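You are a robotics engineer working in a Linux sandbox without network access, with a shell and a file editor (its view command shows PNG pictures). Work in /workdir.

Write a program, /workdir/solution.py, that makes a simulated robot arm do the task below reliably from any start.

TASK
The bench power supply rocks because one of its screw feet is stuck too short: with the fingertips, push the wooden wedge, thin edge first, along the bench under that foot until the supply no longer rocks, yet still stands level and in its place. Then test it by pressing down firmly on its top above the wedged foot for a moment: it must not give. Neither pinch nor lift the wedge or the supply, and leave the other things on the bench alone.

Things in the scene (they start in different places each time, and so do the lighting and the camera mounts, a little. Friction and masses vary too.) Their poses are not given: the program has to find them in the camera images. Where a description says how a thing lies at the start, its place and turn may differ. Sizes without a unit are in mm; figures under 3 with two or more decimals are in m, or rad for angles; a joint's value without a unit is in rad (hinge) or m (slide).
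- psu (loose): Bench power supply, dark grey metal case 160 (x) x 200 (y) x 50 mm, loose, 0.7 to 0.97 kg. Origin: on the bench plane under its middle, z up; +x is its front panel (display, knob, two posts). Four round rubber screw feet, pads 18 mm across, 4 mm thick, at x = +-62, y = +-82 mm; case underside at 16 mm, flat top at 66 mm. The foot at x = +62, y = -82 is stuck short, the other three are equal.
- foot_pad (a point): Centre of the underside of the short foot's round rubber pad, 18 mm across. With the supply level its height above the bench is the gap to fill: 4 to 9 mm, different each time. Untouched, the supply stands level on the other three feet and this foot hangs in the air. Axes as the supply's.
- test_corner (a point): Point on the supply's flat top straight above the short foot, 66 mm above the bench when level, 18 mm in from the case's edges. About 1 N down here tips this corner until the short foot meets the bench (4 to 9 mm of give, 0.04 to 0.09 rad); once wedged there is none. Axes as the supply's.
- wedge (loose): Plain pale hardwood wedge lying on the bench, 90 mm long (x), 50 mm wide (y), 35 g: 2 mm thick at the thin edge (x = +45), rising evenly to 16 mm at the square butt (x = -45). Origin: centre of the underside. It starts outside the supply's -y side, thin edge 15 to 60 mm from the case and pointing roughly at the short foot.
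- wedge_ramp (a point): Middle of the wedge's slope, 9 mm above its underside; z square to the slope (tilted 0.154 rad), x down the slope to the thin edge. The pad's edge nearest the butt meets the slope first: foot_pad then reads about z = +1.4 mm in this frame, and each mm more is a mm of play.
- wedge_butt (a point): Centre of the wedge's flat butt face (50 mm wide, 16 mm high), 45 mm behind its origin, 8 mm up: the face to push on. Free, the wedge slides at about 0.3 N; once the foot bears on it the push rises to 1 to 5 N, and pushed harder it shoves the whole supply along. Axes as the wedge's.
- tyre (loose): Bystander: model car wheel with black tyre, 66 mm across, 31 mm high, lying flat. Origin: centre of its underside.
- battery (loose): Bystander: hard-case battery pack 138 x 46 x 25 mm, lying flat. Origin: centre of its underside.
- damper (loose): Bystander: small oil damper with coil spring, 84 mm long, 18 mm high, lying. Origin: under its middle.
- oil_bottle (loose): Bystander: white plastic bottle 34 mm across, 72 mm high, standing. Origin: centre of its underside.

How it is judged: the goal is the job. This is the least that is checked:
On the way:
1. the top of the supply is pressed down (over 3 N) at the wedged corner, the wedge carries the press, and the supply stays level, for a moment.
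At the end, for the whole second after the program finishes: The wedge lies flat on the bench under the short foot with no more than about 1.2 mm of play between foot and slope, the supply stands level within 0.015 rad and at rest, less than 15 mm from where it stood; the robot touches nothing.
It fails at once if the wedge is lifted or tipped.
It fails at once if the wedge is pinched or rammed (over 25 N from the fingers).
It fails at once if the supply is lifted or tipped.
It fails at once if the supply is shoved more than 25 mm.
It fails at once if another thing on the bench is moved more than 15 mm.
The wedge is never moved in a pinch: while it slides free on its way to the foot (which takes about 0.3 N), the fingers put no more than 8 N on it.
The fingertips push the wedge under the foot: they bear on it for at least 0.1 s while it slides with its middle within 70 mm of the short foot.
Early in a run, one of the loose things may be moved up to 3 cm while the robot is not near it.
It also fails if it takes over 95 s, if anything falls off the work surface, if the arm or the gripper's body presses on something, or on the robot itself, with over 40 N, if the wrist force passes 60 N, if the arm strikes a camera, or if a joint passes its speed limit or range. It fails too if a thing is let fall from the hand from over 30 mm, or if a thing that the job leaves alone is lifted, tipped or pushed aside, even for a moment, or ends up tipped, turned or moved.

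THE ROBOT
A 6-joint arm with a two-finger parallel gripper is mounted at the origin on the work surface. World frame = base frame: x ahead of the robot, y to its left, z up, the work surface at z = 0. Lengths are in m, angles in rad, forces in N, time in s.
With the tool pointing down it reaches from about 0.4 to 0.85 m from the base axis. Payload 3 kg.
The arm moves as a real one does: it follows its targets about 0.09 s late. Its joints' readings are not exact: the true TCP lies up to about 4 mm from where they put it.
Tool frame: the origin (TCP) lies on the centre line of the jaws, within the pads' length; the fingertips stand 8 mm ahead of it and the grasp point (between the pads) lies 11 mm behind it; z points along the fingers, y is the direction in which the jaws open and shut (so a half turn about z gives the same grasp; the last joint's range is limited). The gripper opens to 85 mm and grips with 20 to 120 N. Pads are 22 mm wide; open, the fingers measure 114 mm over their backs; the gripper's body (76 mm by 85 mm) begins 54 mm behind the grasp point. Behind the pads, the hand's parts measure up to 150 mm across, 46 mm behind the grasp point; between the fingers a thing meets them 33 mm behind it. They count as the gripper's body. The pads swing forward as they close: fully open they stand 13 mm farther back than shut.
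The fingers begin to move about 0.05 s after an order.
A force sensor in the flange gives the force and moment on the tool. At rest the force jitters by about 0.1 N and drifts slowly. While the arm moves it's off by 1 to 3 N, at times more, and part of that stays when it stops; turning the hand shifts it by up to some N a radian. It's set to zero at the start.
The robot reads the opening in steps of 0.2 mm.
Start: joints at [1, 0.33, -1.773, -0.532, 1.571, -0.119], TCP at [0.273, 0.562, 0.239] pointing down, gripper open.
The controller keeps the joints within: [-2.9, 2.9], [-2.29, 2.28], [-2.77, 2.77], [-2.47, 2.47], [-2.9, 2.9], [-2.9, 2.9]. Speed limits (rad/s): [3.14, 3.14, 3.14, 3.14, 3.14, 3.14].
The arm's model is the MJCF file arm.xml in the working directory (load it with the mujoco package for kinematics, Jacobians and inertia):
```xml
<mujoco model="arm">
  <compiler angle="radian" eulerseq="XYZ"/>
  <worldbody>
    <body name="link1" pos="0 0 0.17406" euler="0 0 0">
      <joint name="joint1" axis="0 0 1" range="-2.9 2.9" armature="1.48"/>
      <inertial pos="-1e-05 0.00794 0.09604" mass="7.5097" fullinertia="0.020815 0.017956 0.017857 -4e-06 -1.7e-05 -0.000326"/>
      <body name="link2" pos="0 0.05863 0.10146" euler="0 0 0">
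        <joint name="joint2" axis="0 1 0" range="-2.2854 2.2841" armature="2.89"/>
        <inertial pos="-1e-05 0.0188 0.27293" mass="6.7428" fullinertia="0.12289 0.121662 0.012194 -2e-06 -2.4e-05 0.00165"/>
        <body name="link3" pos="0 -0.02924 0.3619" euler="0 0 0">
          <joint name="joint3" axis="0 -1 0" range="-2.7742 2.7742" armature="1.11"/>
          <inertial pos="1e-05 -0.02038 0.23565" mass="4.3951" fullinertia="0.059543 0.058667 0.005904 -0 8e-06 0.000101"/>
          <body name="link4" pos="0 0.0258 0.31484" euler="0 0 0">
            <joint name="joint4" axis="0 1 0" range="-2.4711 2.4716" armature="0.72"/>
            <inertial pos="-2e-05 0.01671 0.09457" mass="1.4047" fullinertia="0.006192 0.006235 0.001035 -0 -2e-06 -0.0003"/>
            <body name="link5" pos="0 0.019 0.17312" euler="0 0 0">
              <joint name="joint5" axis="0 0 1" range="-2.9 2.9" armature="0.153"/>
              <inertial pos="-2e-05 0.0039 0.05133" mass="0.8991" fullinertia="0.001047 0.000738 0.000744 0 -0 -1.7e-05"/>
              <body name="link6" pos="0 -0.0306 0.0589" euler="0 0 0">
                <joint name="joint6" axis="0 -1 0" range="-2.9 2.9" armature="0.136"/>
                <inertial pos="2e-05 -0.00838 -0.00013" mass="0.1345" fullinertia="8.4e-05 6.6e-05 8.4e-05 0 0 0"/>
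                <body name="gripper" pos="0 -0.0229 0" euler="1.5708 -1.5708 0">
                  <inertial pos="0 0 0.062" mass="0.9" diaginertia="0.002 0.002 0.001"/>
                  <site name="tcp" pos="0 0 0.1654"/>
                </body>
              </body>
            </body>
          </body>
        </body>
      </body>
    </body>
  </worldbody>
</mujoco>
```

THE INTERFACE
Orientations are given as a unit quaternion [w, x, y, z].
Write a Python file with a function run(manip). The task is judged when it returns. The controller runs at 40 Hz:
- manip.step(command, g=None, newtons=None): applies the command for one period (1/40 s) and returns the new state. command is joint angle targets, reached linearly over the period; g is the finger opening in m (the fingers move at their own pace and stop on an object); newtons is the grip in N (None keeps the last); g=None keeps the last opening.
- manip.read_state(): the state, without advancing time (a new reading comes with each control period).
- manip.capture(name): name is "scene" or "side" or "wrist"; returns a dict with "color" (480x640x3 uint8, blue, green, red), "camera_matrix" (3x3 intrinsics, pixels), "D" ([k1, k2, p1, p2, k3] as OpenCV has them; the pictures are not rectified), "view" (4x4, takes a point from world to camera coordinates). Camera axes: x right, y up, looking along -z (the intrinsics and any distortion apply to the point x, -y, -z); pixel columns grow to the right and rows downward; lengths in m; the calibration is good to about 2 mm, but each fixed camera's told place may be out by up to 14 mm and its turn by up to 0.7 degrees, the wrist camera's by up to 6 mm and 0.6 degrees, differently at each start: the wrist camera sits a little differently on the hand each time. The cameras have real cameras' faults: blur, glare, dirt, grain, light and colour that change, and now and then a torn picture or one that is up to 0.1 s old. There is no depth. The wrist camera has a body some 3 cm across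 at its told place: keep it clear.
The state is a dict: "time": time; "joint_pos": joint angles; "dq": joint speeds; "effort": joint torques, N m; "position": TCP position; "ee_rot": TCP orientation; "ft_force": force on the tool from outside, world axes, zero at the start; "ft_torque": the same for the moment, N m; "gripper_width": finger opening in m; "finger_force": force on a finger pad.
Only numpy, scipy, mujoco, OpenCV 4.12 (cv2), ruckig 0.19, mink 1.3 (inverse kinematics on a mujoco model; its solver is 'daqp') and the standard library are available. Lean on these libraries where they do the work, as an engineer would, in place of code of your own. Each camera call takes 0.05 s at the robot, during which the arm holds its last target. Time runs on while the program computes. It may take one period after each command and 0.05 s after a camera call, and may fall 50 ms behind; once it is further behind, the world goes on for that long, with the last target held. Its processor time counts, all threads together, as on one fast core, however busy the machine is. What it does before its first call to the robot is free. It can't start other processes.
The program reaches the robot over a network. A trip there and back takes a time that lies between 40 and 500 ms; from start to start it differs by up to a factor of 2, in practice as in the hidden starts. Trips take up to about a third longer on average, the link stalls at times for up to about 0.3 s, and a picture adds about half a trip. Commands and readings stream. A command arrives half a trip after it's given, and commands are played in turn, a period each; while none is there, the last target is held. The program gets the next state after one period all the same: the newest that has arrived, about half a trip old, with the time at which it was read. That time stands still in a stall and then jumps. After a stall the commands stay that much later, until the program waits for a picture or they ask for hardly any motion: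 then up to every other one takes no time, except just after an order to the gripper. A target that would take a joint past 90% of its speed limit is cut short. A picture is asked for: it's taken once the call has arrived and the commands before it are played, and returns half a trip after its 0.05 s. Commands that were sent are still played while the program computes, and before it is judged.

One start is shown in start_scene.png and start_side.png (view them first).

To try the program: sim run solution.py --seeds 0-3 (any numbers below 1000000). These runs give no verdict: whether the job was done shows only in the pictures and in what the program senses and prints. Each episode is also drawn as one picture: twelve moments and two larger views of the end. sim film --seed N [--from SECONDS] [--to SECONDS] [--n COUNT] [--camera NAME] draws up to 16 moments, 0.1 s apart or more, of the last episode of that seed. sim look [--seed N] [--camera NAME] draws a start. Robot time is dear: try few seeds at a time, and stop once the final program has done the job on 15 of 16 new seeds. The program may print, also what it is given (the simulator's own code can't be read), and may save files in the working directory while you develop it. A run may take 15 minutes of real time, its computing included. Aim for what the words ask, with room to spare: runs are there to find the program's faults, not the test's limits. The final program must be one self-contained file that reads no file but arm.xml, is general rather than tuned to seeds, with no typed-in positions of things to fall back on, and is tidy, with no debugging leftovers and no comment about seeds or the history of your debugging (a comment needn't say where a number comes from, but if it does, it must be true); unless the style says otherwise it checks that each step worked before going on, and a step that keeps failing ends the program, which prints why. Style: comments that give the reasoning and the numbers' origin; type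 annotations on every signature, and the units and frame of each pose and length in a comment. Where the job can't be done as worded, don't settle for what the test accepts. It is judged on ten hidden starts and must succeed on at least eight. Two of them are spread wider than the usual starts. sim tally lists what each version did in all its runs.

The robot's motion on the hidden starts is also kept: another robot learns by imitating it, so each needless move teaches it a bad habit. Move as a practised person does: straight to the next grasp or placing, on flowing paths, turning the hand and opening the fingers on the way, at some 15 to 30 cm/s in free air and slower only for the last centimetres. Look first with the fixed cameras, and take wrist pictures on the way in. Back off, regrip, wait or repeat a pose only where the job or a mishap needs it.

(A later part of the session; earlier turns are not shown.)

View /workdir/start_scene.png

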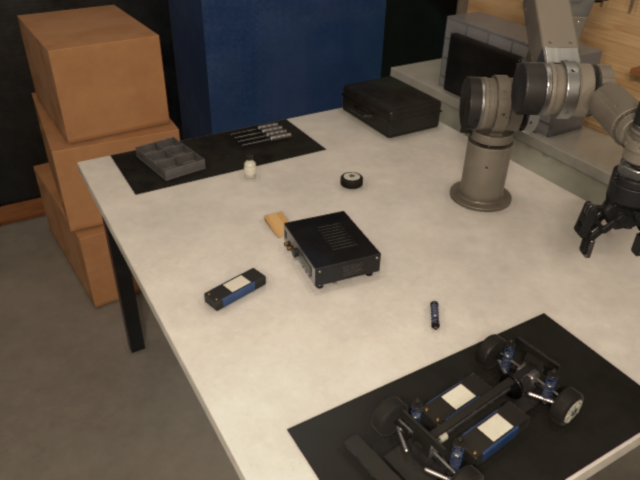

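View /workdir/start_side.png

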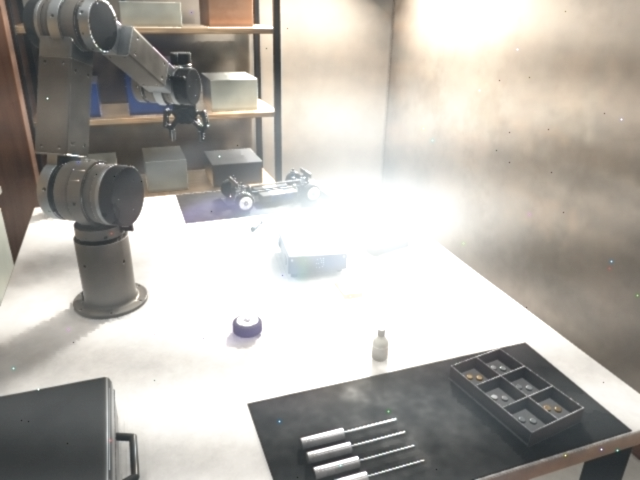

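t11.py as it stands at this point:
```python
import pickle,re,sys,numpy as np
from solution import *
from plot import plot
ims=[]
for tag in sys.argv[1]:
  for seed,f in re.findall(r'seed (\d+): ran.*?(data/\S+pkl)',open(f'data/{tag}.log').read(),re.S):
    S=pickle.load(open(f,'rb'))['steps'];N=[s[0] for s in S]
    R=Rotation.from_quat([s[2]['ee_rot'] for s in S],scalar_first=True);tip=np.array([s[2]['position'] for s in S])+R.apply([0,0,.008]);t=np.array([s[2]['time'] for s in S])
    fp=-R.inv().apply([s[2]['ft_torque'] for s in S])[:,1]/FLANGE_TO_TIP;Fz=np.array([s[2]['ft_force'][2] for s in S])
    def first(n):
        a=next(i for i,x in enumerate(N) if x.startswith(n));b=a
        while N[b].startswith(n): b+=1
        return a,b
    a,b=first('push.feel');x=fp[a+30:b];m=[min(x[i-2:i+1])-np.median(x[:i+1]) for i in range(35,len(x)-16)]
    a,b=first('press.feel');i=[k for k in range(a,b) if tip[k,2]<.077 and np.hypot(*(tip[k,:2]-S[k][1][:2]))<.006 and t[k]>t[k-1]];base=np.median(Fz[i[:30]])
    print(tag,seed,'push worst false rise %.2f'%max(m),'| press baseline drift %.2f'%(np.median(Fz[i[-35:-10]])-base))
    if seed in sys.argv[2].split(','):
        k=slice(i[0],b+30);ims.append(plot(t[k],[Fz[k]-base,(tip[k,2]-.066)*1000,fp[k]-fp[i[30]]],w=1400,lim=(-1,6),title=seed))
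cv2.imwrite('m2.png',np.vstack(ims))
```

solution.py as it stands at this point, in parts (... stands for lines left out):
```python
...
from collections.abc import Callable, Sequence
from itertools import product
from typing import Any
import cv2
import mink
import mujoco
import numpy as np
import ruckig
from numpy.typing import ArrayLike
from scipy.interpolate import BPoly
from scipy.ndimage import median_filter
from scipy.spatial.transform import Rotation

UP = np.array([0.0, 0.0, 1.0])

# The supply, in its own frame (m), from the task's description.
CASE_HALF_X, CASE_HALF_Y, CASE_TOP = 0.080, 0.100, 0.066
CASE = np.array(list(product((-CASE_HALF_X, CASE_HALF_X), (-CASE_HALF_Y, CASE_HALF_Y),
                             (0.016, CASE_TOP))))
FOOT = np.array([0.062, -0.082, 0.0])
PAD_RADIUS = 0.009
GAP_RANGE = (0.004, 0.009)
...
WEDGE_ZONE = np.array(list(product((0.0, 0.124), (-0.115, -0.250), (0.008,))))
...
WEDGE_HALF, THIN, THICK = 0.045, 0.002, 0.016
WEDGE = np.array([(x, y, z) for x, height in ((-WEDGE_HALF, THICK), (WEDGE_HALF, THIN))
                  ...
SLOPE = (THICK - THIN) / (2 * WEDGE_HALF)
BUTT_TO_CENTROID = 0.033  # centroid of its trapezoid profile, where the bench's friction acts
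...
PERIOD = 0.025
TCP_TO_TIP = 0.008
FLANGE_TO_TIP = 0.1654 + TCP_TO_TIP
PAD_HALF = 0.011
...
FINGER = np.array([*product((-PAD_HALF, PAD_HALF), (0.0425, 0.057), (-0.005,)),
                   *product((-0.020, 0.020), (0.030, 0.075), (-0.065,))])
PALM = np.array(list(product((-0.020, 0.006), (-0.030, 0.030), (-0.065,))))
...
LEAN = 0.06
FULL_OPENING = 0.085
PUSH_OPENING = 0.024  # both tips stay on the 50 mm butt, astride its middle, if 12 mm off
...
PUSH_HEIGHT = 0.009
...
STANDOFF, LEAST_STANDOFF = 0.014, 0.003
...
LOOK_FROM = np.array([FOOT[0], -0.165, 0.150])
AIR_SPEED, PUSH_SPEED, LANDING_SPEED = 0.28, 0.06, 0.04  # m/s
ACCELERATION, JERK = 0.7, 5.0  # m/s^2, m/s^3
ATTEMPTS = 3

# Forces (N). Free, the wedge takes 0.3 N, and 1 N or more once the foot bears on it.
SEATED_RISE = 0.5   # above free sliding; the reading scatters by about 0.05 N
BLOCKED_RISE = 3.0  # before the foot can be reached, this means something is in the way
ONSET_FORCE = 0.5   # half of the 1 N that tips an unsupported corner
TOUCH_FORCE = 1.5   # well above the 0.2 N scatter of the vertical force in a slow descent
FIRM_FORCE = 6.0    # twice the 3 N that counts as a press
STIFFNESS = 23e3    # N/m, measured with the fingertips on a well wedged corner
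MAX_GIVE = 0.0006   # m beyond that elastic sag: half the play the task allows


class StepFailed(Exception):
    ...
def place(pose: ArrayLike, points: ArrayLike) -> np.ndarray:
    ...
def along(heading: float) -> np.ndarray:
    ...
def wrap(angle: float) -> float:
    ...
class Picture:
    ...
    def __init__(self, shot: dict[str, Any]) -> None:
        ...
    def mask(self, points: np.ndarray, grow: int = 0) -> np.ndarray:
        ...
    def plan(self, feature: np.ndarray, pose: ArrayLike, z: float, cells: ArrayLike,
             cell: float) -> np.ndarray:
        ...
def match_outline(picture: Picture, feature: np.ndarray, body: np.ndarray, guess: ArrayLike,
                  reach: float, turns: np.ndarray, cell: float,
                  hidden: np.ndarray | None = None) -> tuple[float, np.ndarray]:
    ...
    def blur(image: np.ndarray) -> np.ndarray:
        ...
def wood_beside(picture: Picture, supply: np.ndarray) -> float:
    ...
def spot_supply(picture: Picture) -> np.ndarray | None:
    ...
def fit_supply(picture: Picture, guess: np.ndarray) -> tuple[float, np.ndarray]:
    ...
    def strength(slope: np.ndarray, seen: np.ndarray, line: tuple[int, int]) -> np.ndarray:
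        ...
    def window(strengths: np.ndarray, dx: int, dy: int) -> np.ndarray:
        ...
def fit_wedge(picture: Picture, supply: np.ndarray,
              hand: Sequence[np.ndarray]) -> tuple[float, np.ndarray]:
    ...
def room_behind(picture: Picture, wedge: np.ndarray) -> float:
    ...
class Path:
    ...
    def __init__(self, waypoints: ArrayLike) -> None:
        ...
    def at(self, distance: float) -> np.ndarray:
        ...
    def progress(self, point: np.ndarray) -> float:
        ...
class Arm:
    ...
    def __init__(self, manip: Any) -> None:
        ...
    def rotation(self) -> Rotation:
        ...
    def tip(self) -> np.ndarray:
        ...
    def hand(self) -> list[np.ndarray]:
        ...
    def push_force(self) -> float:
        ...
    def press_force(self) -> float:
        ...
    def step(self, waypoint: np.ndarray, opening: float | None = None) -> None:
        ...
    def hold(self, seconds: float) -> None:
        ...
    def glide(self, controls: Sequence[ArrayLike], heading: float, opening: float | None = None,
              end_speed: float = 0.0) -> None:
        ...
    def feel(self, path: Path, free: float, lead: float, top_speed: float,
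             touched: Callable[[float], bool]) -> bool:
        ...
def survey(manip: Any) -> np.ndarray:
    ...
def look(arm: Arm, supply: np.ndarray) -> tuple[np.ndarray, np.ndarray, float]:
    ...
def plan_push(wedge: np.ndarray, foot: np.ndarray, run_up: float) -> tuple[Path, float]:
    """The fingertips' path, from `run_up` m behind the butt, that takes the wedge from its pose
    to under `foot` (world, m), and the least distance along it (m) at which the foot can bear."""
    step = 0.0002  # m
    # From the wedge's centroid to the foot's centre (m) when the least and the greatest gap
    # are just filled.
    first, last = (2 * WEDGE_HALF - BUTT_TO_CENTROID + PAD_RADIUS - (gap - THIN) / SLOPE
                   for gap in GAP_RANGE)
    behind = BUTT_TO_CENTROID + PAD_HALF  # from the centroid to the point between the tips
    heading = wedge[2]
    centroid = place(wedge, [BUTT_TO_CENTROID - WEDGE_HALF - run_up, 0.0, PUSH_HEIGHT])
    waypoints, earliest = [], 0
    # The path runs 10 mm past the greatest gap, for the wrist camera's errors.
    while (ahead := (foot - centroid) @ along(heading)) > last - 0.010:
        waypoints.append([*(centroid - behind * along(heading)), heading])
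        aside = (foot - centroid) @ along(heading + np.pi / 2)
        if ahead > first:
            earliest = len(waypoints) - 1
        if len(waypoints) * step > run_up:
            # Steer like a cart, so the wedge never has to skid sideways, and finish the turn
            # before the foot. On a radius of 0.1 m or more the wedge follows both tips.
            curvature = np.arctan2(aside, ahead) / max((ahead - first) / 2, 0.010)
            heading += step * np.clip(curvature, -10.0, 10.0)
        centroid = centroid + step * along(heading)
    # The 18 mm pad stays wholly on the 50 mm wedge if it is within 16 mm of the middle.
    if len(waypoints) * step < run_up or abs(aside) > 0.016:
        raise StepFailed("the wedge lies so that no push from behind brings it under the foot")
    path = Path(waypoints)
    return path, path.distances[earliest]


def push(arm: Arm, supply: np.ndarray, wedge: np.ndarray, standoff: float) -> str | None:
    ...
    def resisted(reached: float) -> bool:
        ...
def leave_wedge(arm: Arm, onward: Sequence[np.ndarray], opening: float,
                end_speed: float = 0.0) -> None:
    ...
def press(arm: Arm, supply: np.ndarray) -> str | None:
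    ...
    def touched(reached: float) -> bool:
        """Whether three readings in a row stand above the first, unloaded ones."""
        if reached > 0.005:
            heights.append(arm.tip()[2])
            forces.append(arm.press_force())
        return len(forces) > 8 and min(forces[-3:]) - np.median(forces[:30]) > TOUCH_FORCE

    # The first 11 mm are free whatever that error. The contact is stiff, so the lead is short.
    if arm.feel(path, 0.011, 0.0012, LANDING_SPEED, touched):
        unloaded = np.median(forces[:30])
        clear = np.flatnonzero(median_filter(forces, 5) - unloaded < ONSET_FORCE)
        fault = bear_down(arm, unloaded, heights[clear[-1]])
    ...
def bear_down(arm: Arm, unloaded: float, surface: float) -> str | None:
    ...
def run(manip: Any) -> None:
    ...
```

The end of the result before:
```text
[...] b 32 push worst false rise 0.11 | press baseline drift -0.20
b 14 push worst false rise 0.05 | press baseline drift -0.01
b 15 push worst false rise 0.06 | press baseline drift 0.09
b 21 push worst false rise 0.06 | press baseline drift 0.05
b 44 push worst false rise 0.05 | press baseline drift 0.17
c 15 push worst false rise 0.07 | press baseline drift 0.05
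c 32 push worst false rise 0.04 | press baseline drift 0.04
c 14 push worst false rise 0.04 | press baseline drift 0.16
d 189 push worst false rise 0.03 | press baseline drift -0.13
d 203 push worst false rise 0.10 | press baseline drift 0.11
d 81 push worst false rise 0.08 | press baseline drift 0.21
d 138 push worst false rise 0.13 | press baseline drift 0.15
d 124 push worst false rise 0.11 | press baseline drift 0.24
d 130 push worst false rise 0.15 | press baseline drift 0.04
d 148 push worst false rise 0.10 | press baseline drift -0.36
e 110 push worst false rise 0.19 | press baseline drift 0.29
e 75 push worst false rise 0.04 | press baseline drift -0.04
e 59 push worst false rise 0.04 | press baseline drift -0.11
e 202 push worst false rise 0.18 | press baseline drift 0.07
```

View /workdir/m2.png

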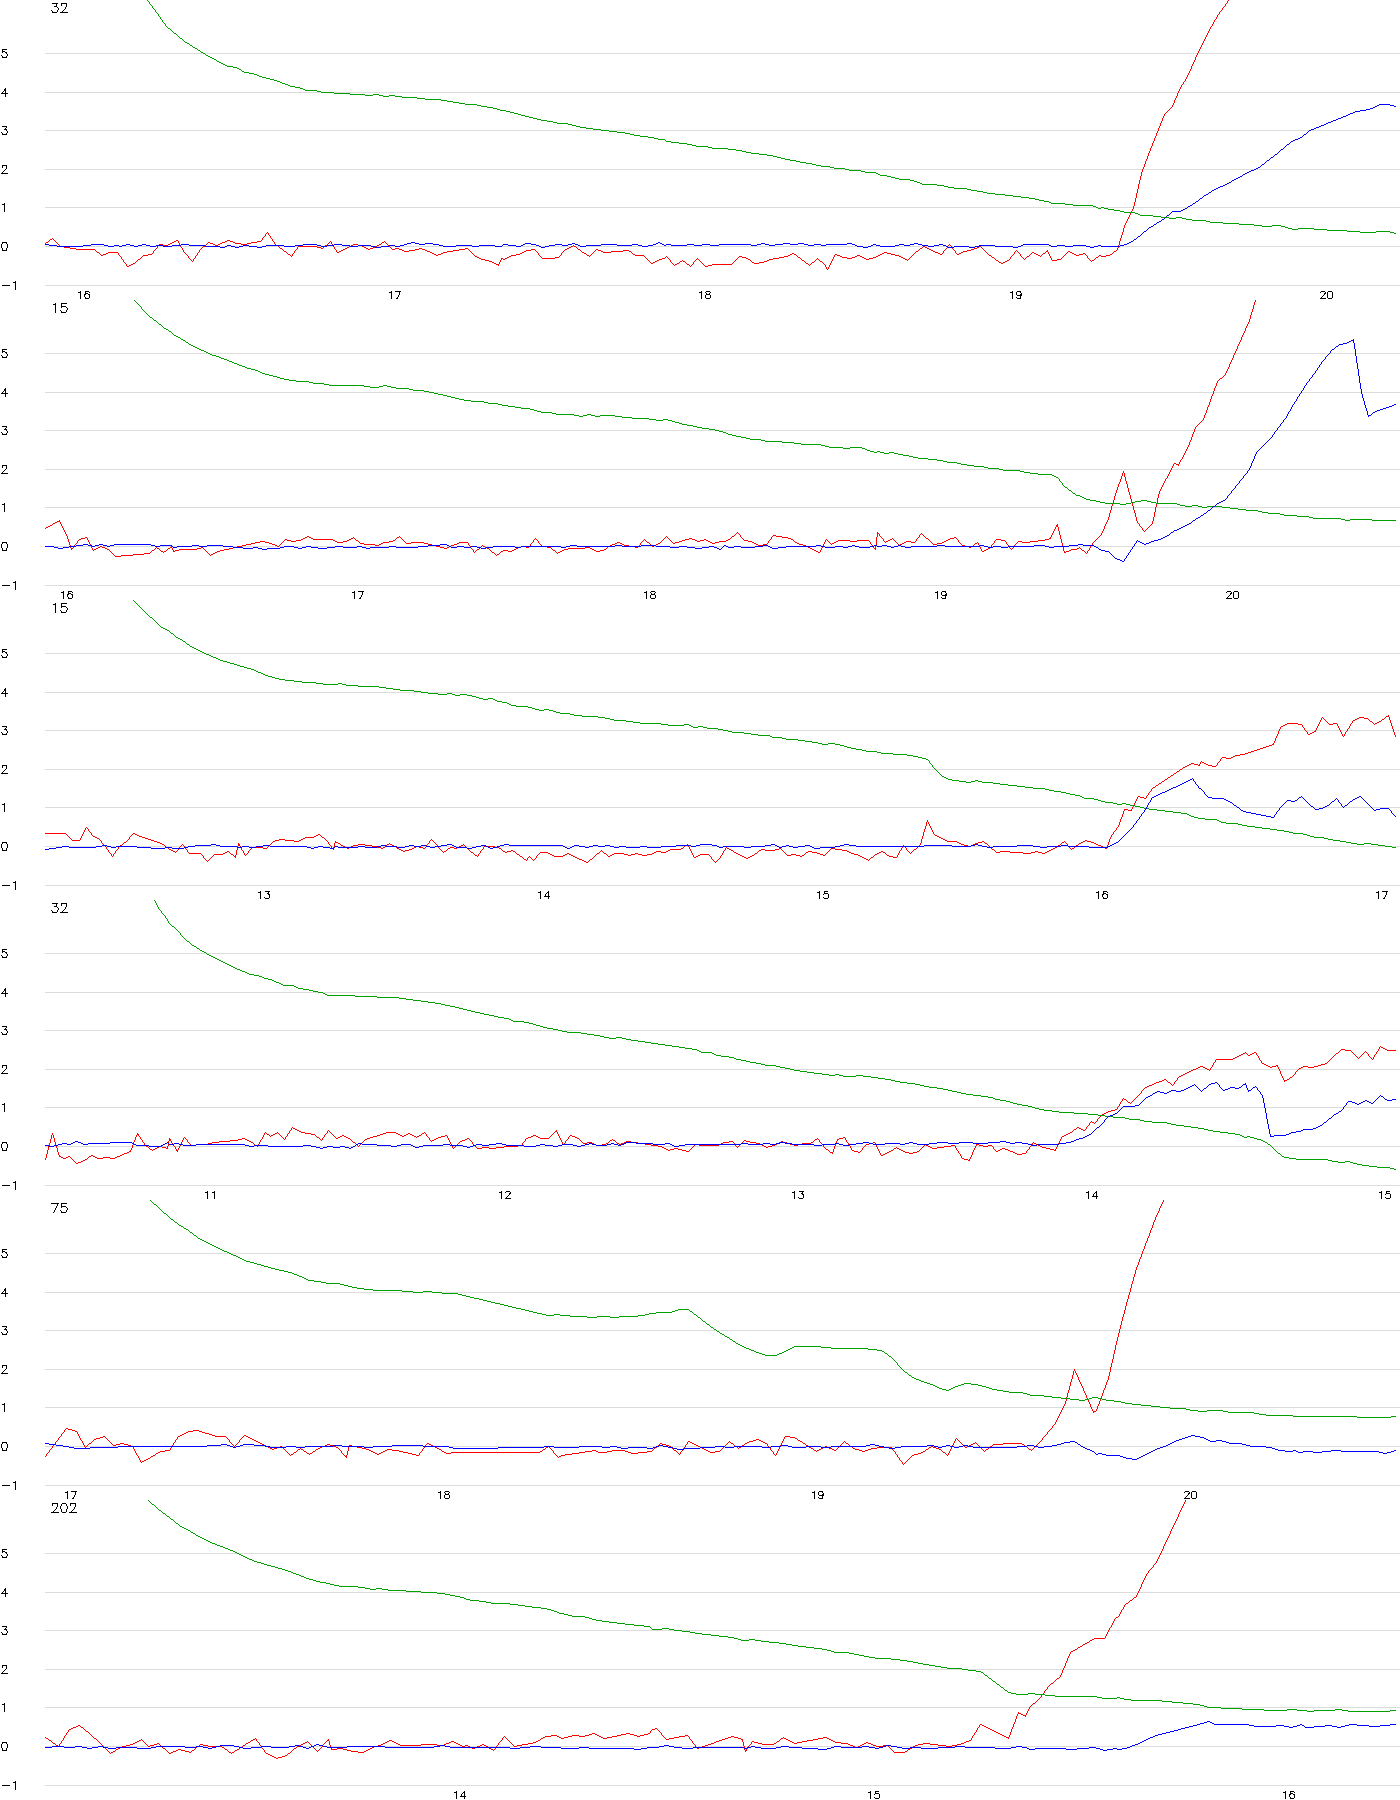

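```bash
cd /workdir; python - <<'E'
s=open('solution.py').read()
def rep(a,b):
    global s
    assert s.count(a)==1,a
    s=s.replace(a,b)
rep('''        clear = np.flatnonzero(median_filter(forces, 5) - unloaded < ONSET_FORCE)
        fault = bear_down(arm, unloaded, heights[clear[-1]])''','''        last_clear = np.flatnonzero(np.array(forces) - unloaded < ONSET_FORCE)[-1]
        fault = bear_down(arm, unloaded, heights[last_clear + 1])''')
rep("from scipy.ndimage import median_filter\n","")
rep("ONSET_FORCE = 0.5   # half of the 1 N that tips an unsupported corner","ONSET_FORCE = 0.8   # under the 1 N that tips an unsupported corner, over the sensor's drift")
rep("The path runs 10 mm past the greatest gap, for the wrist camera's errors.","The path runs 13 mm past the greatest gap, for the errors in placing wedge and foot.")
rep("last - 0.010","last - 0.013")
open('solution.py','w').write(s)
E
python - <<'E'
s=open('t11.py').read()
s=s.replace("    print(tag,seed,","    L=Fz-base;c=[k for k in i if L[k]<.8][-1]+1;e=b\n    while e<len(N) and not N[e].startswith('press.glide'): e+=1\n    print(tag,seed,'give mm %.2f'%(1000*max(tip[c,2]-tip[k,2]-L[k]/STIFFNESS for k in range(b,e))),")
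exec(s.replace('sys.argv[1]',"'bcde'").replace('sys.argv[2]',"'202'"))
E
cat solution.py; awk 'length>100' solution.py
```

```text
b 29 give mm 0.01 push worst false rise 0.04 | press baseline drift 0.03
b 32 give mm 0.01 push worst false rise 0.11 | press baseline drift -0.20
b 14 give mm 0.02 push worst false rise 0.05 | press baseline drift -0.01
b 15 give mm -0.04 push worst false rise 0.06 | press baseline drift 0.09
b 21 give mm -0.01 push worst false rise 0.06 | press baseline drift 0.05
b 44 give mm -0.13 push worst false rise 0.05 | press baseline drift 0.17
c 15 give mm 1.39 push worst false rise 0.07 | press baseline drift 0.05
c 32 give mm 1.45 push worst false rise 0.04 | press baseline drift 0.04
c 14 give mm 0.02 push worst false rise 0.04 | press baseline drift 0.16
d 189 give mm 0.03 push worst false rise 0.03 | press baseline drift -0.13
d 203 give mm -0.03 push worst false rise 0.10 | press baseline drift 0.11
d 81 give mm -0.04 push worst false rise 0.08 | press baseline drift 0.21
d 138 give mm -0.06 push worst false rise 0.13 | press baseline drift 0.15
d 124 give mm 0.03 push worst false rise 0.11 | press baseline drift 0.24
d 130 give mm 0.05 push worst false rise 0.15 | press baseline drift 0.04
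d 148 give mm 0.02 push worst false rise 0.10 | press baseline drift -0.36
e 110 give mm 0.01 push worst false rise 0.19 | press baseline drift 0.29
e 75 give mm -0.03 push worst false rise 0.04 | press baseline drift -0.04
e 59 give mm -0.08 push worst false rise 0.04 | press baseline drift -0.11
e 202 give mm 0.04 push worst false rise 0.18 | press baseline drift 0.07
"""Push a wedge under a power supply's short foot, then test the supply with a press.

The fixed cameras find the supply roughly; one wrist picture on the way in places supply and
wedge precisely. Two slightly parted fingertips push on the wedge's butt and steer it at the
foot until the wrist feels the foot bear. Then the shut fingertips press on that corner.

Units are m, rad, s and N. A "pose" is (x, y, yaw) of a thing on the bench, in the world frame.
A "waypoint" is (x, y, z, heading) of the point between the fingertips, in the world frame;
the heading is the direction of the tool's x axis, the side the wrist camera is on.
"""
from collections.abc import Callable, Sequence
from itertools import product
from typing import Any

import cv2
import mink
import mujoco
import numpy as np
import ruckig
from numpy.typing import ArrayLike
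from scipy.interpolate import BPoly
from scipy.spatial.transform import Rotation

UP = np.array([0.0, 0.0, 1.0])

# The supply, in its own frame (m), from the task's description.
CASE_HALF_X, CASE_HALF_Y, CASE_TOP = 0.080, 0.100, 0.066
CASE = np.array(list(product((-CASE_HALF_X, CASE_HALF_X), (-CASE_HALF_Y, CASE_HALF_Y),
                             (0.016, CASE_TOP))))
FOOT = np.array([0.062, -0.082, 0.0])
PAD_RADIUS = 0.009
GAP_RANGE = (0.004, 0.009)
# Where the wedge can lie: 15 to 150 mm out from the case, roughly in line with the foot.
WEDGE_ZONE = np.array(list(product((0.0, 0.124), (-0.115, -0.250), (0.008,))))

# The wedge, in its own frame (m), from the task's description.
WEDGE_HALF, THIN, THICK = 0.045, 0.002, 0.016
WEDGE = np.array([(x, y, z) for x, height in ((-WEDGE_HALF, THICK), (WEDGE_HALF, THIN))
                  for y in (-0.025, 0.025) for z in (0.0, height)])
SLOPE = (THICK - THIN) / (2 * WEDGE_HALF)
BUTT_TO_CENTROID = 0.033  # centroid of its trapezoid profile, where the bench's friction acts

# The hand (m, along the tool's axes), from the task's description and arm.xml.
PERIOD = 0.025
TCP_TO_TIP = 0.008
FLANGE_TO_TIP = 0.1654 + TCP_TO_TIP
PAD_HALF = 0.011
# What the open hand hides from the wrist camera, from the TCP, checked against its pictures:
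# each finger (pad's tip to linkage) and the palm between them.
FINGER = np.array([*product((-PAD_HALF, PAD_HALF), (0.0425, 0.057), (-0.005,)),
                   *product((-0.020, 0.020), (0.030, 0.075), (-0.065,))])
PALM = np.array(list(product((-0.020, 0.006), (-0.030, 0.030), (-0.065,))))
# A slight backward lean makes one known edge of the fingertips touch: the front one on the
# butt, the rear one on the case's top.
LEAN = 0.06
FULL_OPENING = 0.085
PUSH_OPENING = 0.024  # both tips stay on the 50 mm butt, astride its middle, if 12 mm off
# World z of the tips on the 16 mm butt. The arm may be 4 mm off either way, and sticking
# joints were seen to dip the tips 3 mm more as the stroke begins.
PUSH_HEIGHT = 0.009
# Gap between tips and butt on the way down. The wrist camera's errors may add up to 9 mm
# (5 mm was measured); the least is for when another thing lies close behind the wedge.
STANDOFF, LEAST_STANDOFF = 0.014, 0.003
# Fingertips for the wrist picture, in the supply's frame: the camera is then 0.3 m above the
# case's -y edge, and the wedge shows between the open fingers.
LOOK_FROM = np.array([FOOT[0], -0.165, 0.150])

AIR_SPEED, PUSH_SPEED, LANDING_SPEED = 0.28, 0.06, 0.04  # m/s
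ACCELERATION, JERK = 0.7, 5.0  # m/s^2, m/s^3
ATTEMPTS = 3

# Forces (N). Free, the wedge takes 0.3 N, and 1 N or more once the foot bears on it.
SEATED_RISE = 0.5   # above free sliding; the reading scatters by about 0.05 N
BLOCKED_RISE = 3.0  # before the foot can be reached, this means something is in the way
ONSET_FORCE = 0.8   # under the 1 N that tips an unsupported corner, over the sensor's drift
TOUCH_FORCE = 1.5   # well above the 0.2 N scatter of the vertical force in a slow descent
FIRM_FORCE = 6.0    # twice the 3 N that counts as a press
STIFFNESS = 23e3    # N/m, measured with the fingertips on a well wedged corner
MAX_GIVE = 0.0006   # m beyond that elastic sag: half the play the task allows


class StepFailed(Exception):
    """A step did not work; the message says why."""


def place(pose: ArrayLike, points: ArrayLike) -> np.ndarray:
    """World coordinates (m) of points given in the frame of a thing at `pose`."""
    x, y, yaw = pose
    return Rotation.from_euler("z", yaw).apply(np.array(points, float)) + [x, y, 0.0]


def along(heading: float) -> np.ndarray:
    """Horizontal unit vector in the world frame."""
    return np.array([np.cos(heading), np.sin(heading), 0.0])


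def wrap(angle: float) -> float:
    """The same angle within -pi to pi."""
    return (angle + np.pi) % (2 * np.pi) - np.pi


# ---------------------------------------------------------------------------------- seeing

class Picture:
    """An undistorted picture as two feature maps. Both are logarithms, so that a step in
    them is the same under any exposure or colour cast."""

    def __init__(self, shot: dict[str, Any]) -> None:
        matrix = np.array(shot["camera_matrix"], float)
        colour = cv2.undistort(shot["color"], matrix, np.array(shot["D"], float))
        colour = cv2.GaussianBlur(colour.astype(np.float32), (0, 0), 1.0)
        self.projection = matrix @ np.diag([1.0, -1.0, -1.0]) @ shot["view"][:3]
        self.eye = np.linalg.inv(shot["view"])[:3, 3]  # world, m
        # The added grey levels keep the grain of near-black pixels from looking like contrast.
        self.dark = -np.log(colour.mean(axis=2) + 12)
        self.wood = np.log((colour[..., 2] + 25) / (colour[..., 0] + 25))

    def mask(self, points: np.ndarray, grow: int = 0) -> np.ndarray:
        """Pixels covered by the convex hull of world points (m), grown by `grow` pixels."""
        pixels = np.c_[points, np.ones(len(points))] @ self.projection.T
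        hull = cv2.convexHull(np.round(pixels[:, :2] / pixels[:, 2:]).astype(np.int32))
        mask = cv2.fillConvexPoly(np.zeros(self.dark.shape, np.uint8), hull, 1)
        return cv2.polylines(mask, [hull], True, 1, 2 * grow + 1) > 0

    def plan(self, feature: np.ndarray, pose: ArrayLike, z: float, cells: ArrayLike,
             cell: float) -> np.ndarray:
        """Top view of `feature` on the plane at world height z (m), centred on and turned
        with `pose`. It reaches `cells` (x, y) cells of `cell` m each way; columns run along x."""
        nx, ny = cells
        corner, right, down = place(pose, (np.array([[0, 0, 0], [1, 0, 0], [0, 1, 0]])
                                           - [nx, ny, 0]) * cell + [0, 0, z])
        to_world = np.vstack([np.c_[right - corner, down - corner, corner], [0, 0, 1]])
        return cv2.warpPerspective(feature, self.projection @ to_world, (2 * nx + 1, 2 * ny + 1),
                                   flags=cv2.INTER_LINEAR | cv2.WARP_INVERSE_MAP,
                                   borderMode=cv2.BORDER_REPLICATE)


def match_outline(picture: Picture, feature: np.ndarray, body: np.ndarray, guess: ArrayLike,
                  reach: float, turns: np.ndarray, cell: float,
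                  hidden: np.ndarray | None = None) -> tuple[float, np.ndarray]:
    """Contrast and pose at which the outline of `body` (corner points in its frame, m) best
    encloses high `feature`: within `reach` m of the pose `guess` and turned from it by one of
    `turns`, on a grid of `cell` m. Pixels marked in `hidden` count neither way."""
    x, y, yaw = guess
    eye, z = picture.eye, body[:, 2].max()
    outlines = []
    for turn in turns:
        corners = place((x, y, yaw + turn), body)
        on_plane = eye + (corners - eye) * (eye[2] - z) / (eye[2] - corners[:, 2:])
        outlines.append((on_plane[:, :2] - [x, y]) / cell)
    half = int(np.abs(outlines).max()) + 2
    spare = round(reach / cell)
    seen = np.ones_like(feature) if hidden is None else np.float32(~hidden)
    plan, seen = (picture.plan(image, (x, y, 0.0), z, (half + spare, half + spare), cell)
                  for image in (feature, seen))

    def blur(image: np.ndarray) -> np.ndarray:
        return cv2.GaussianBlur(image, (0, 0), 2.0)

    # Without its local mean the view keeps only its edges, and smooth glare drops out.
    detail = seen * (plan - blur(plan * seen) / np.maximum(blur(seen), 1e-3))
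    found = []
    for turn, outline in zip(turns, outlines):
        hull = cv2.convexHull(np.round((outline + half) * 16).astype(np.int32))
        inside = cv2.fillConvexPoly(np.zeros((2 * half + 1,) * 2, np.float32), hull, 1.0, shift=4)
        perimeter = cv2.arcLength(hull, True) / 16
        scores = cv2.matchTemplate(detail, inside / perimeter, cv2.TM_CCORR)
        _, score, _, at = cv2.minMaxLoc(scores)
        found.append((score, np.r_[(np.array(at) - spare) * cell + [x, y], yaw + turn]))
    return max(found, key=lambda match: match[0])


def wood_beside(picture: Picture, supply: np.ndarray) -> float:
    """How much more wood-coloured than the bench the wedge's place is, for a supply's pose."""
    zone, free = place(supply, WEDGE_ZONE), ~picture.mask(place(supply, CASE))
    around = picture.mask(zone, grow=12) & free
    if not around.any():
        return 0.0
    # Bloom tints dark things red, so only pixels at least 0.55 as bright as the bench count.
    # The bench is the bright part of the surroundings, and no darker than the picture's median.
    bench = min(np.percentile(picture.dark[around], 25), np.median(picture.dark[::4, ::4]))
    around &= picture.dark < bench - np.log(0.55)
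    woods = np.sort(picture.wood[around & picture.mask(zone)])
    # The best 30 pixels are a small part of the wedge, whose rest may hide behind the case.
    return woods[-30:].mean() - np.median(picture.wood[around]) if woods.size else 0.0


def spot_supply(picture: Picture) -> np.ndarray | None:
    """The supply's rough pose from a fixed camera, or None if it is not seen clearly."""
    # Under glare a mat's corner can match the outline best, and the outline leaves the quarter
    # turn in doubt. So two places are tried each way round, and the wedge settles it.
    candidates = []
    tried = np.zeros(picture.dark.shape, bool)
    for _ in range(2):
        # Search all round the middle of the 0.4 to 0.85 m that the arm reaches ahead.
        _, box = match_outline(picture, picture.dark, CASE, (0.62, 0.0, 0.0), 0.33,
                               np.radians(np.arange(-90, 90, 6)), 0.006, tried)
        tried |= picture.mask(place(box, CASE), grow=6)
        for quarter in (0.0, np.pi / 2):
            contrast, pose = match_outline(picture, picture.dark, CASE, box + [0, 0, quarter],
                                           0.03, np.radians(np.arange(-10, 11, 2)), 0.003)
            for half in (0.0, np.pi):
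                turned = np.r_[pose[:2], wrap(pose[2] + half)]
                candidates.append((contrast, wood_beside(picture, turned), turned))
    # A wedge measured 0.2 to 0.5 and a case 0.1 to 0.4; wood beyond 0.35 is no better proof.
    contrast, wood, pose = max(candidates, key=lambda c: 1.5 * c[0] + min(c[1], 0.35))
    return pose if contrast > 0.05 and wood > 0.08 else None


def fit_supply(picture: Picture, guess: np.ndarray) -> tuple[float, np.ndarray]:
    """Edge strength (0 to 1) and pose of the supply from the three edges of its top that the
    wrist camera sees. An edge counts with either sign, as the sheen on the brushed top can
    make it brighter than the bench."""
    cell = 0.001  # m; the lengths below are in cells
    spare = 90    # the fixed camera's error, up to 60 mm on the bench, plus a 30 mm nudge
    side, half_x = 80, round(CASE_HALF_X / cell)  # lengths used: of a side, of half the near edge
    nx, ny = spare + half_x + 5, spare + side
    frame = np.pad(np.ones(np.subtract(picture.dark.shape, 16), np.float32), 8)
    edge_middle = place(guess, [0.0, -CASE_HALF_Y, 0.0])

    def strength(slope: np.ndarray, seen: np.ndarray, line: tuple[int, int]) -> np.ndarray:
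        """Mean edge strength over the seen part of a `line` (cells in x, y) about each cell."""
        smoothed = cv2.blur(slope, (min(line[0], 15), min(line[1], 15)))  # averages out grain
        edge = np.tanh(np.abs(smoothed) / 0.12)  # a strong edge must not outvote the others
        return cv2.blur(edge * seen, line) / np.maximum(cv2.blur(seen, line), 0.3)

    def window(strengths: np.ndarray, dx: int, dy: int) -> np.ndarray:
        """The strengths at an offset (cells) from each candidate for the near edge's middle."""
        return strengths[ny + dy - spare:ny + dy + spare + 1, nx + dx - spare:nx + dx + spare + 1]

    found = []
    for yaw in guess[2] + np.radians(np.arange(-12, 12.1, 1.0)):
        pose = (*edge_middle[:2], yaw)
        slope_y, slope_x = np.gradient(picture.plan(picture.dark, pose, CASE_TOP, (nx, ny), cell))
        seen = picture.plan(frame, pose, CASE_TOP, (nx, ny), cell)
        near, sides = strength(slope_y, seen, (2 * half_x, 1)), strength(slope_x, seen, (1, side))
        # The camera's height error changes the apparent width by up to 4 mm; the edge far
        # from the foot takes up that slack.
        far_side = cv2.dilate(sides, np.ones((1, 9), np.uint8))
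        scores = (0.45 * window(near, 0, 0) + 0.35 * window(sides, half_x, side // 2)
                  + 0.2 * window(far_side, -half_x, side // 2))
        _, score, _, at = cv2.minMaxLoc(scores)
        dx, dy = (np.array(at) - spare) * cell
        found.append((score, np.r_[place(pose, [dx, dy + CASE_HALF_Y, 0.0])[:2], yaw]))
    return max(found, key=lambda match: match[0])
< truncated lines 266-322 >
...keep their way.
        self.task = mink.FrameTask("tcp", "site", position_cost=1.0, orientation_cost=0.03)
        self.limits = [mink.ConfigurationLimit(self.joints.model, min_distance_from_limits=0.03)]
        self.state = manip.read_state()
        self.joints.update(np.array(self.state["joint_pos"]))
        x_axis = self.rotation().apply([1.0, 0.0, 0.0])
        self.target = np.r_[self.tip(), np.arctan2(x_axis[1], x_axis[0])]  # last waypoint sent
        self.lean = 0.0
        self.speed = 0.0  # of the target, m/s

    def rotation(self) -> Rotation:
        """The tool's measured orientation in the world frame."""
        return Rotation.from_quat(self.state["ee_rot"], scalar_first=True)

    def tip(self) -> np.ndarray:
        """The measured point between the shut fingertips (world, m)."""
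        return self.state["position"] + self.rotation().apply([0.0, 0.0, TCP_TO_TIP])

    def hand(self) -> list[np.ndarray]:
        """Corner points (world, m) of each part of the open hand."""
        return [self.state["position"] + self.rotation().apply(part)
                for part in (FINGER, FINGER * [1, -1, 1], PALM)]

    def push_force(self) -> float:
        """Force against the fingertips' front (N), plus the sensor's offset. It comes from the
        wrist's moment, measured to be about seven times quieter than the force in a slow move."""
        return -self.rotation().inv().apply(self.state["ft_torque"])[1] / FLANGE_TO_TIP

    def press_force(self) -> float:
        """Upward force on the fingertips (N), plus the sensor's offset."""
        return self.state["ft_force"][2]

    def step(self, waypoint: np.ndarray, opening: float | None = None) -> None:
        """Command a waypoint for one period, and a new finger opening (m) if one is given."""
        self.lean = min(self.lean + 0.05 * PERIOD, LEAN)  # eased in during the first move
        rotation = Rotation.from_euler("ZYX", [waypoint[3], -self.lean, np.pi])
        tcp = waypoint[:3] - rotation.apply([0.0, 0.0, TCP_TO_TIP])
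        self.task.set_target(mink.SE3(np.r_[rotation.as_quat(scalar_first=True), tcp]))
        for _ in range(2):
            rates = mink.solve_ik(self.joints, [self.task], PERIOD, "daqp", 1e-8, limits=self.limits)
            self.joints.integrate_inplace(rates, PERIOD)
        miss = self.task.compute_error(self.joints)
        if np.linalg.norm(miss[:3]) > 0.004 or np.linalg.norm(miss[3:]) > 0.2:
            raise StepFailed(f"the arm cannot reach {np.round(waypoint, 3)}")
        self.state = self.manip.step(self.joints.q, g=opening, newtons=20.0)
        self.target = waypoint

    def hold(self, seconds: float) -> None:
        """Keep the last waypoint."""
        self.speed = 0.0
        for _ in range(round(seconds / PERIOD)):
            self.step(self.target)

    def glide(self, controls: Sequence[ArrayLike], heading: float, opening: float | None = None,
              end_speed: float = 0.0) -> None:
        """Fly the Bezier curve from the last waypoint with the given control points (world, m)
        and arrive at `end_speed` (m/s). The hand turns to `heading` on the way; the fingers
        go to `opening` (m) after the first centimetre, once clear of what they touched."""
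        share = np.linspace(0.0, 1.0, 300)
        points = BPoly(np.array([self.target[:3], *controls])[:, None], [0.0, 1.0])(share)
        headings = self.target[3] + wrap(heading - self.target[3]) * share ** 2 * (3 - 2 * share)
        path = Path(np.c_[points, headings])
        request, timing = ruckig.InputParameter(1), ruckig.Trajectory(1)
        request.current_velocity = [self.speed]
        request.target_position, request.target_velocity = [path.length], [end_speed]
        request.max_velocity = [AIR_SPEED]
        request.max_acceleration, request.max_jerk = [ACCELERATION], [JERK]
        ruckig.Ruckig(1).calculate(request, timing)
        for time in np.linspace(0.0, timing.duration, int(timing.duration / PERIOD) + 2)[1:]:
            distance = timing.at_time(time)[0][0]
            if distance > 0.010:
                self.step(path.at(distance), opening)
                opening = None
            else:
                self.step(path.at(distance))
        self.speed = end_speed

    def feel(self, path: Path, free: float, lead: float, top_speed: float,
             touched: Callable[[float], bool]) -> bool:
        """Follow `path` until `touched(distance reached)` holds; False if the path ends first.

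        Readings come up to 0.8 s after their command. So beyond the first `free` m the target
        never runs more than `lead` m ahead of the last place known to be clear: that bounds
        the overrun, whatever the link's delay or stalls, and sets the speed by itself.
        """
        sent, read_at = 0.0, -np.inf
        for _ in range(round(25.0 / PERIOD)):
            reached = path.progress(self.tip())
            fresh, read_at = self.state["time"] > read_at, self.state["time"]
            if fresh and touched(reached):  # a stall repeats one reading, which proves nothing
                self.speed = 0.0
                return True
            if reached > path.length - 0.0005:
                break
            room = min(max(reached, free) + lead, path.length) - sent
            # Closing the room over 0.3 s gives an even speed instead of stop and go.
            self.speed = np.clip(room / 0.3, 0.0, min(top_speed, self.speed + ACCELERATION * PERIOD))
            sent += self.speed * PERIOD
            self.step(path.at(sent))
        self.speed = 0.0
        return False


# ---------------------------------------------------------------------------------- the job

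def survey(manip: Any) -> np.ndarray:
    """The supply's rough pose. The side camera, often badly exposed, is the second choice."""
    for camera in ("scene", "side") * ATTEMPTS:
        supply = spot_supply(Picture(manip.capture(camera)))
        if supply is not None:
            return supply
    raise StepFailed("the fixed cameras show no supply with a wedge beside it")


def look(arm: Arm, supply: np.ndarray) -> tuple[np.ndarray, np.ndarray, float]:
    """Go above the short foot's corner. Returns the precise poses of supply and wedge, and how
    far behind the butt (m) the tips should come down."""
    for _ in range(ATTEMPTS):
        start, goal = arm.target[:3], place(supply, LOOK_FROM)
        if np.linalg.norm(goal - start) > 0.02:
            # Stay high, and bow the path away from the base, where the elbow would fold up.
            middle = np.r_[(start + goal)[:2] / 2, max(start[2], goal[2])]
            middle[:2] *= (np.hypot(*start[:2]) + np.hypot(*goal[:2])) / 2 / np.hypot(*middle[:2])
            arm.glide([middle, goal], supply[2] + np.pi / 2, FULL_OPENING)
        arm.hold(0.2)  # the arm's lag plus a picture's greatest age
        picture = Picture(arm.manip.capture("wrist"))
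        arm.state = arm.manip.read_state()
        edges, fitted = fit_supply(picture, supply)
        if edges < 0.55:  # more than any one edge can score alone
            fault = "the wrist camera does not see the supply's corner"
            continue
        supply = fitted  # should another try be needed, it is better centred
        contrast, wedge = fit_wedge(picture, supply, arm.hand())
        if contrast < 0.04:  # measured: about 0.12 for a whole wedge, under 0.03 with none
            fault = "the wrist camera does not see the wedge"
            continue
        standoff = min((room_behind(picture, wedge) - 2 * PAD_HALF) / 2, STANDOFF)
        if standoff >= LEAST_STANDOFF:
            return supply, wedge, standoff
        fault = "there is no room for the fingers behind the wedge"
    raise StepFailed(fault)


def plan_push(wedge: np.ndarray, foot: np.ndarray, run_up: float) -> tuple[Path, float]:
    """The fingertips' path, from `run_up` m behind the butt, that takes the wedge from its pose
    to under `foot` (world, m), and the least distance along it (m) at which the foot can bear."""
    step = 0.0002  # m
    # From the wedge's centroid to the foot's centre (m) when the least and the greatest gap
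    # are just filled.
    first, last = (2 * WEDGE_HALF - BUTT_TO_CENTROID + PAD_RADIUS - (gap - THIN) / SLOPE
                   for gap in GAP_RANGE)
    behind = BUTT_TO_CENTROID + PAD_HALF  # from the centroid to the point between the tips
    heading = wedge[2]
    centroid = place(wedge, [BUTT_TO_CENTROID - WEDGE_HALF - run_up, 0.0, PUSH_HEIGHT])
    waypoints, earliest = [], 0
    # The path runs 13 mm past the greatest gap, for the errors in placing wedge and foot.
    while (ahead := (foot - centroid) @ along(heading)) > last - 0.013:
        waypoints.append([*(centroid - behind * along(heading)), heading])
        aside = (foot - centroid) @ along(heading + np.pi / 2)
        if ahead > first:
            earliest = len(waypoints) - 1
        if len(waypoints) * step > run_up:
            # Steer like a cart, so the wedge never has to skid sideways, and finish the turn
            # before the foot. On a radius of 0.1 m or more the wedge follows both tips.
            curvature = np.arctan2(aside, ahead) / max((ahead - first) / 2, 0.010)
            heading += step * np.clip(curvature, -10.0, 10.0)
        centroid = centroid + step * along(heading)
    # The 18 mm pad stays wholly on the 50 mm wedge if it is within 16 mm of the middle.
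    if len(waypoints) * step < run_up or abs(aside) > 0.016:
        raise StepFailed("the wedge lies so that no push from behind brings it under the foot")
    path = Path(waypoints)
    return path, path.distances[earliest]


def push(arm: Arm, supply: np.ndarray, wedge: np.ndarray, standoff: float) -> str | None:
    """Come down `standoff` m behind the wedge and push it until the foot bears on it. Returns
    what went wrong, if anything."""
    # The descent ends upright and rounds into the stroke over the standoff's first third.
    path, earliest = plan_push(wedge, place(supply, FOOT), standoff * 2 / 3)
    landing = path.at(0.0)[:3]
    column = landing - standoff / 3 * along(wedge[2])
    arm.glide([column + 0.11 * UP, column + 0.06 * UP, column + 0.01 * UP, column, landing],
              wedge[2], PUSH_OPENING, LANDING_SPEED)
    free = earliest - 0.004  # the camera's usual error along the stroke
    forces: list[float] = []

    def resisted(reached: float) -> bool:
        """Whether three readings in a row stand above the stroke's usual force."""
        if reached > 0.003:
            forces.append(arm.push_force())
        limit = SEATED_RISE if reached > free - 0.004 else BLOCKED_RISE
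        return len(forces) > 10 and min(forces[-3:]) - np.median(forces) > limit

    # Running on by 4.5 mm at most raises the foot 0.7 mm: 0.006 rad, well within level.
    if not arm.feel(path, free, 0.0045, PUSH_SPEED, resisted):
        return "the foot never bore on the wedge"
    if path.progress(arm.tip()) < free - 0.008:
        return "the push was blocked short of the foot"
    return None


def leave_wedge(arm: Arm, onward: Sequence[np.ndarray], opening: float,
                end_speed: float = 0.0) -> None:
    """Fly up from the butt and on through the control points `onward` (world, m). The curve
    starts straight back, so the tips have let go before they rise and cannot lift the wedge."""
    start, heading = arm.target[:3], arm.target[3]
    back = -along(heading)
    arm.glide([start + 0.012 * back, start + 0.025 * back, start + 0.010 * back + 0.150 * UP,
               *onward], heading, opening, end_speed)


def press(arm: Arm, supply: np.ndarray) -> str | None:
    """Press on the corner above the wedge and lift off. Returns what went wrong, if anything."""
    heading = arm.target[3]
    # The tips' rear edge touches first, so that edge is aimed at the test corner.
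    top = place(supply, FOOT + CASE_TOP * UP) + PAD_HALF * along(heading)
    above = top + 0.016 * UP
    leave_wedge(arm, [above + 0.035 * UP, above], 0.0, LANDING_SPEED)
    # A level top is met within the arm's 4 mm error; at 6 mm below, the corner has given.
    path = Path(np.linspace([*above, heading], [*(top - 0.006 * UP), heading], 600))
    heights: list[float] = []
    forces: list[float] = []

    def touched(reached: float) -> bool:
        """Whether three readings in a row stand above the first, unloaded ones."""
        if reached > 0.005:
            heights.append(arm.tip()[2])
            forces.append(arm.press_force())
        return len(forces) > 8 and min(forces[-3:]) - np.median(forces[:30]) > TOUCH_FORCE

    # The first 11 mm are free whatever that error. The contact is stiff, so the lead is short.
    if arm.feel(path, 0.011, 0.0012, LANDING_SPEED, touched):
        unloaded = np.median(forces[:30])
        last_clear = np.flatnonzero(np.array(forces) - unloaded < ONSET_FORCE)[-1]
        fault = bear_down(arm, unloaded, heights[last_clear + 1])
    else:
        fault = "the corner sank without resisting"
    arm.glide([arm.target[:3] + 0.04 * UP], heading)
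    return fault


def bear_down(arm: Arm, unloaded: float, surface: float) -> str | None:
    """Press firmly for half a second and watch for give. `unloaded` is the press force's reading
    in free air (N), `surface` the tips' world z (m) when they first took load. Returns what
    went wrong, if anything."""
    firm_since = None
    for _ in range(round(5.0 / PERIOD)):
        load, now = arm.press_force() - unloaded, arm.state["time"]
        if surface - arm.tip()[2] > MAX_GIVE + load / STIFFNESS:
            return "the corner gave under the press"
        if firm_since is None and load > FIRM_FORCE:
            firm_since = now
        elif load < 0.75 * FIRM_FORCE:
            firm_since = None
        if firm_since is not None and now - firm_since > 0.5:
            print(f"Pressed the corner with {load:.0f} N and it did not give.")
            return None
        sink = 0.0003 * PERIOD if firm_since is None else 0.0  # 0.3 mm/s adds 7 N a second
        arm.step(arm.target - [0.0, 0.0, sink, 0.0])
    return "the press never became firm"


def run(manip: Any) -> None:
    """Do the job, or print why it could not be done."""
    cv2.setNumThreads(1)
    arm = Arm(manip)
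    try:
        supply = survey(manip)
        for _ in range(ATTEMPTS):
            supply, wedge, standoff = look(arm, supply)
            if fault := push(arm, supply, wedge, standoff):
                leave_wedge(arm, [place(supply, LOOK_FROM)], FULL_OPENING)
            elif not (fault := press(arm, supply)):
                return
            print(f"Not done yet: {fault}.")
        raise StepFailed(f"after {ATTEMPTS} attempts, {fault}")
    except StepFailed as failure:
        print(f"Stopped: {failure}.")
            rates = mink.solve_ik(self.joints, [self.task], PERIOD, "daqp", 1e-8, limits=self.limits)
            self.speed = np.clip(room / 0.3, 0.0, min(top_speed, self.speed + ACCELERATION * PERIOD))
```

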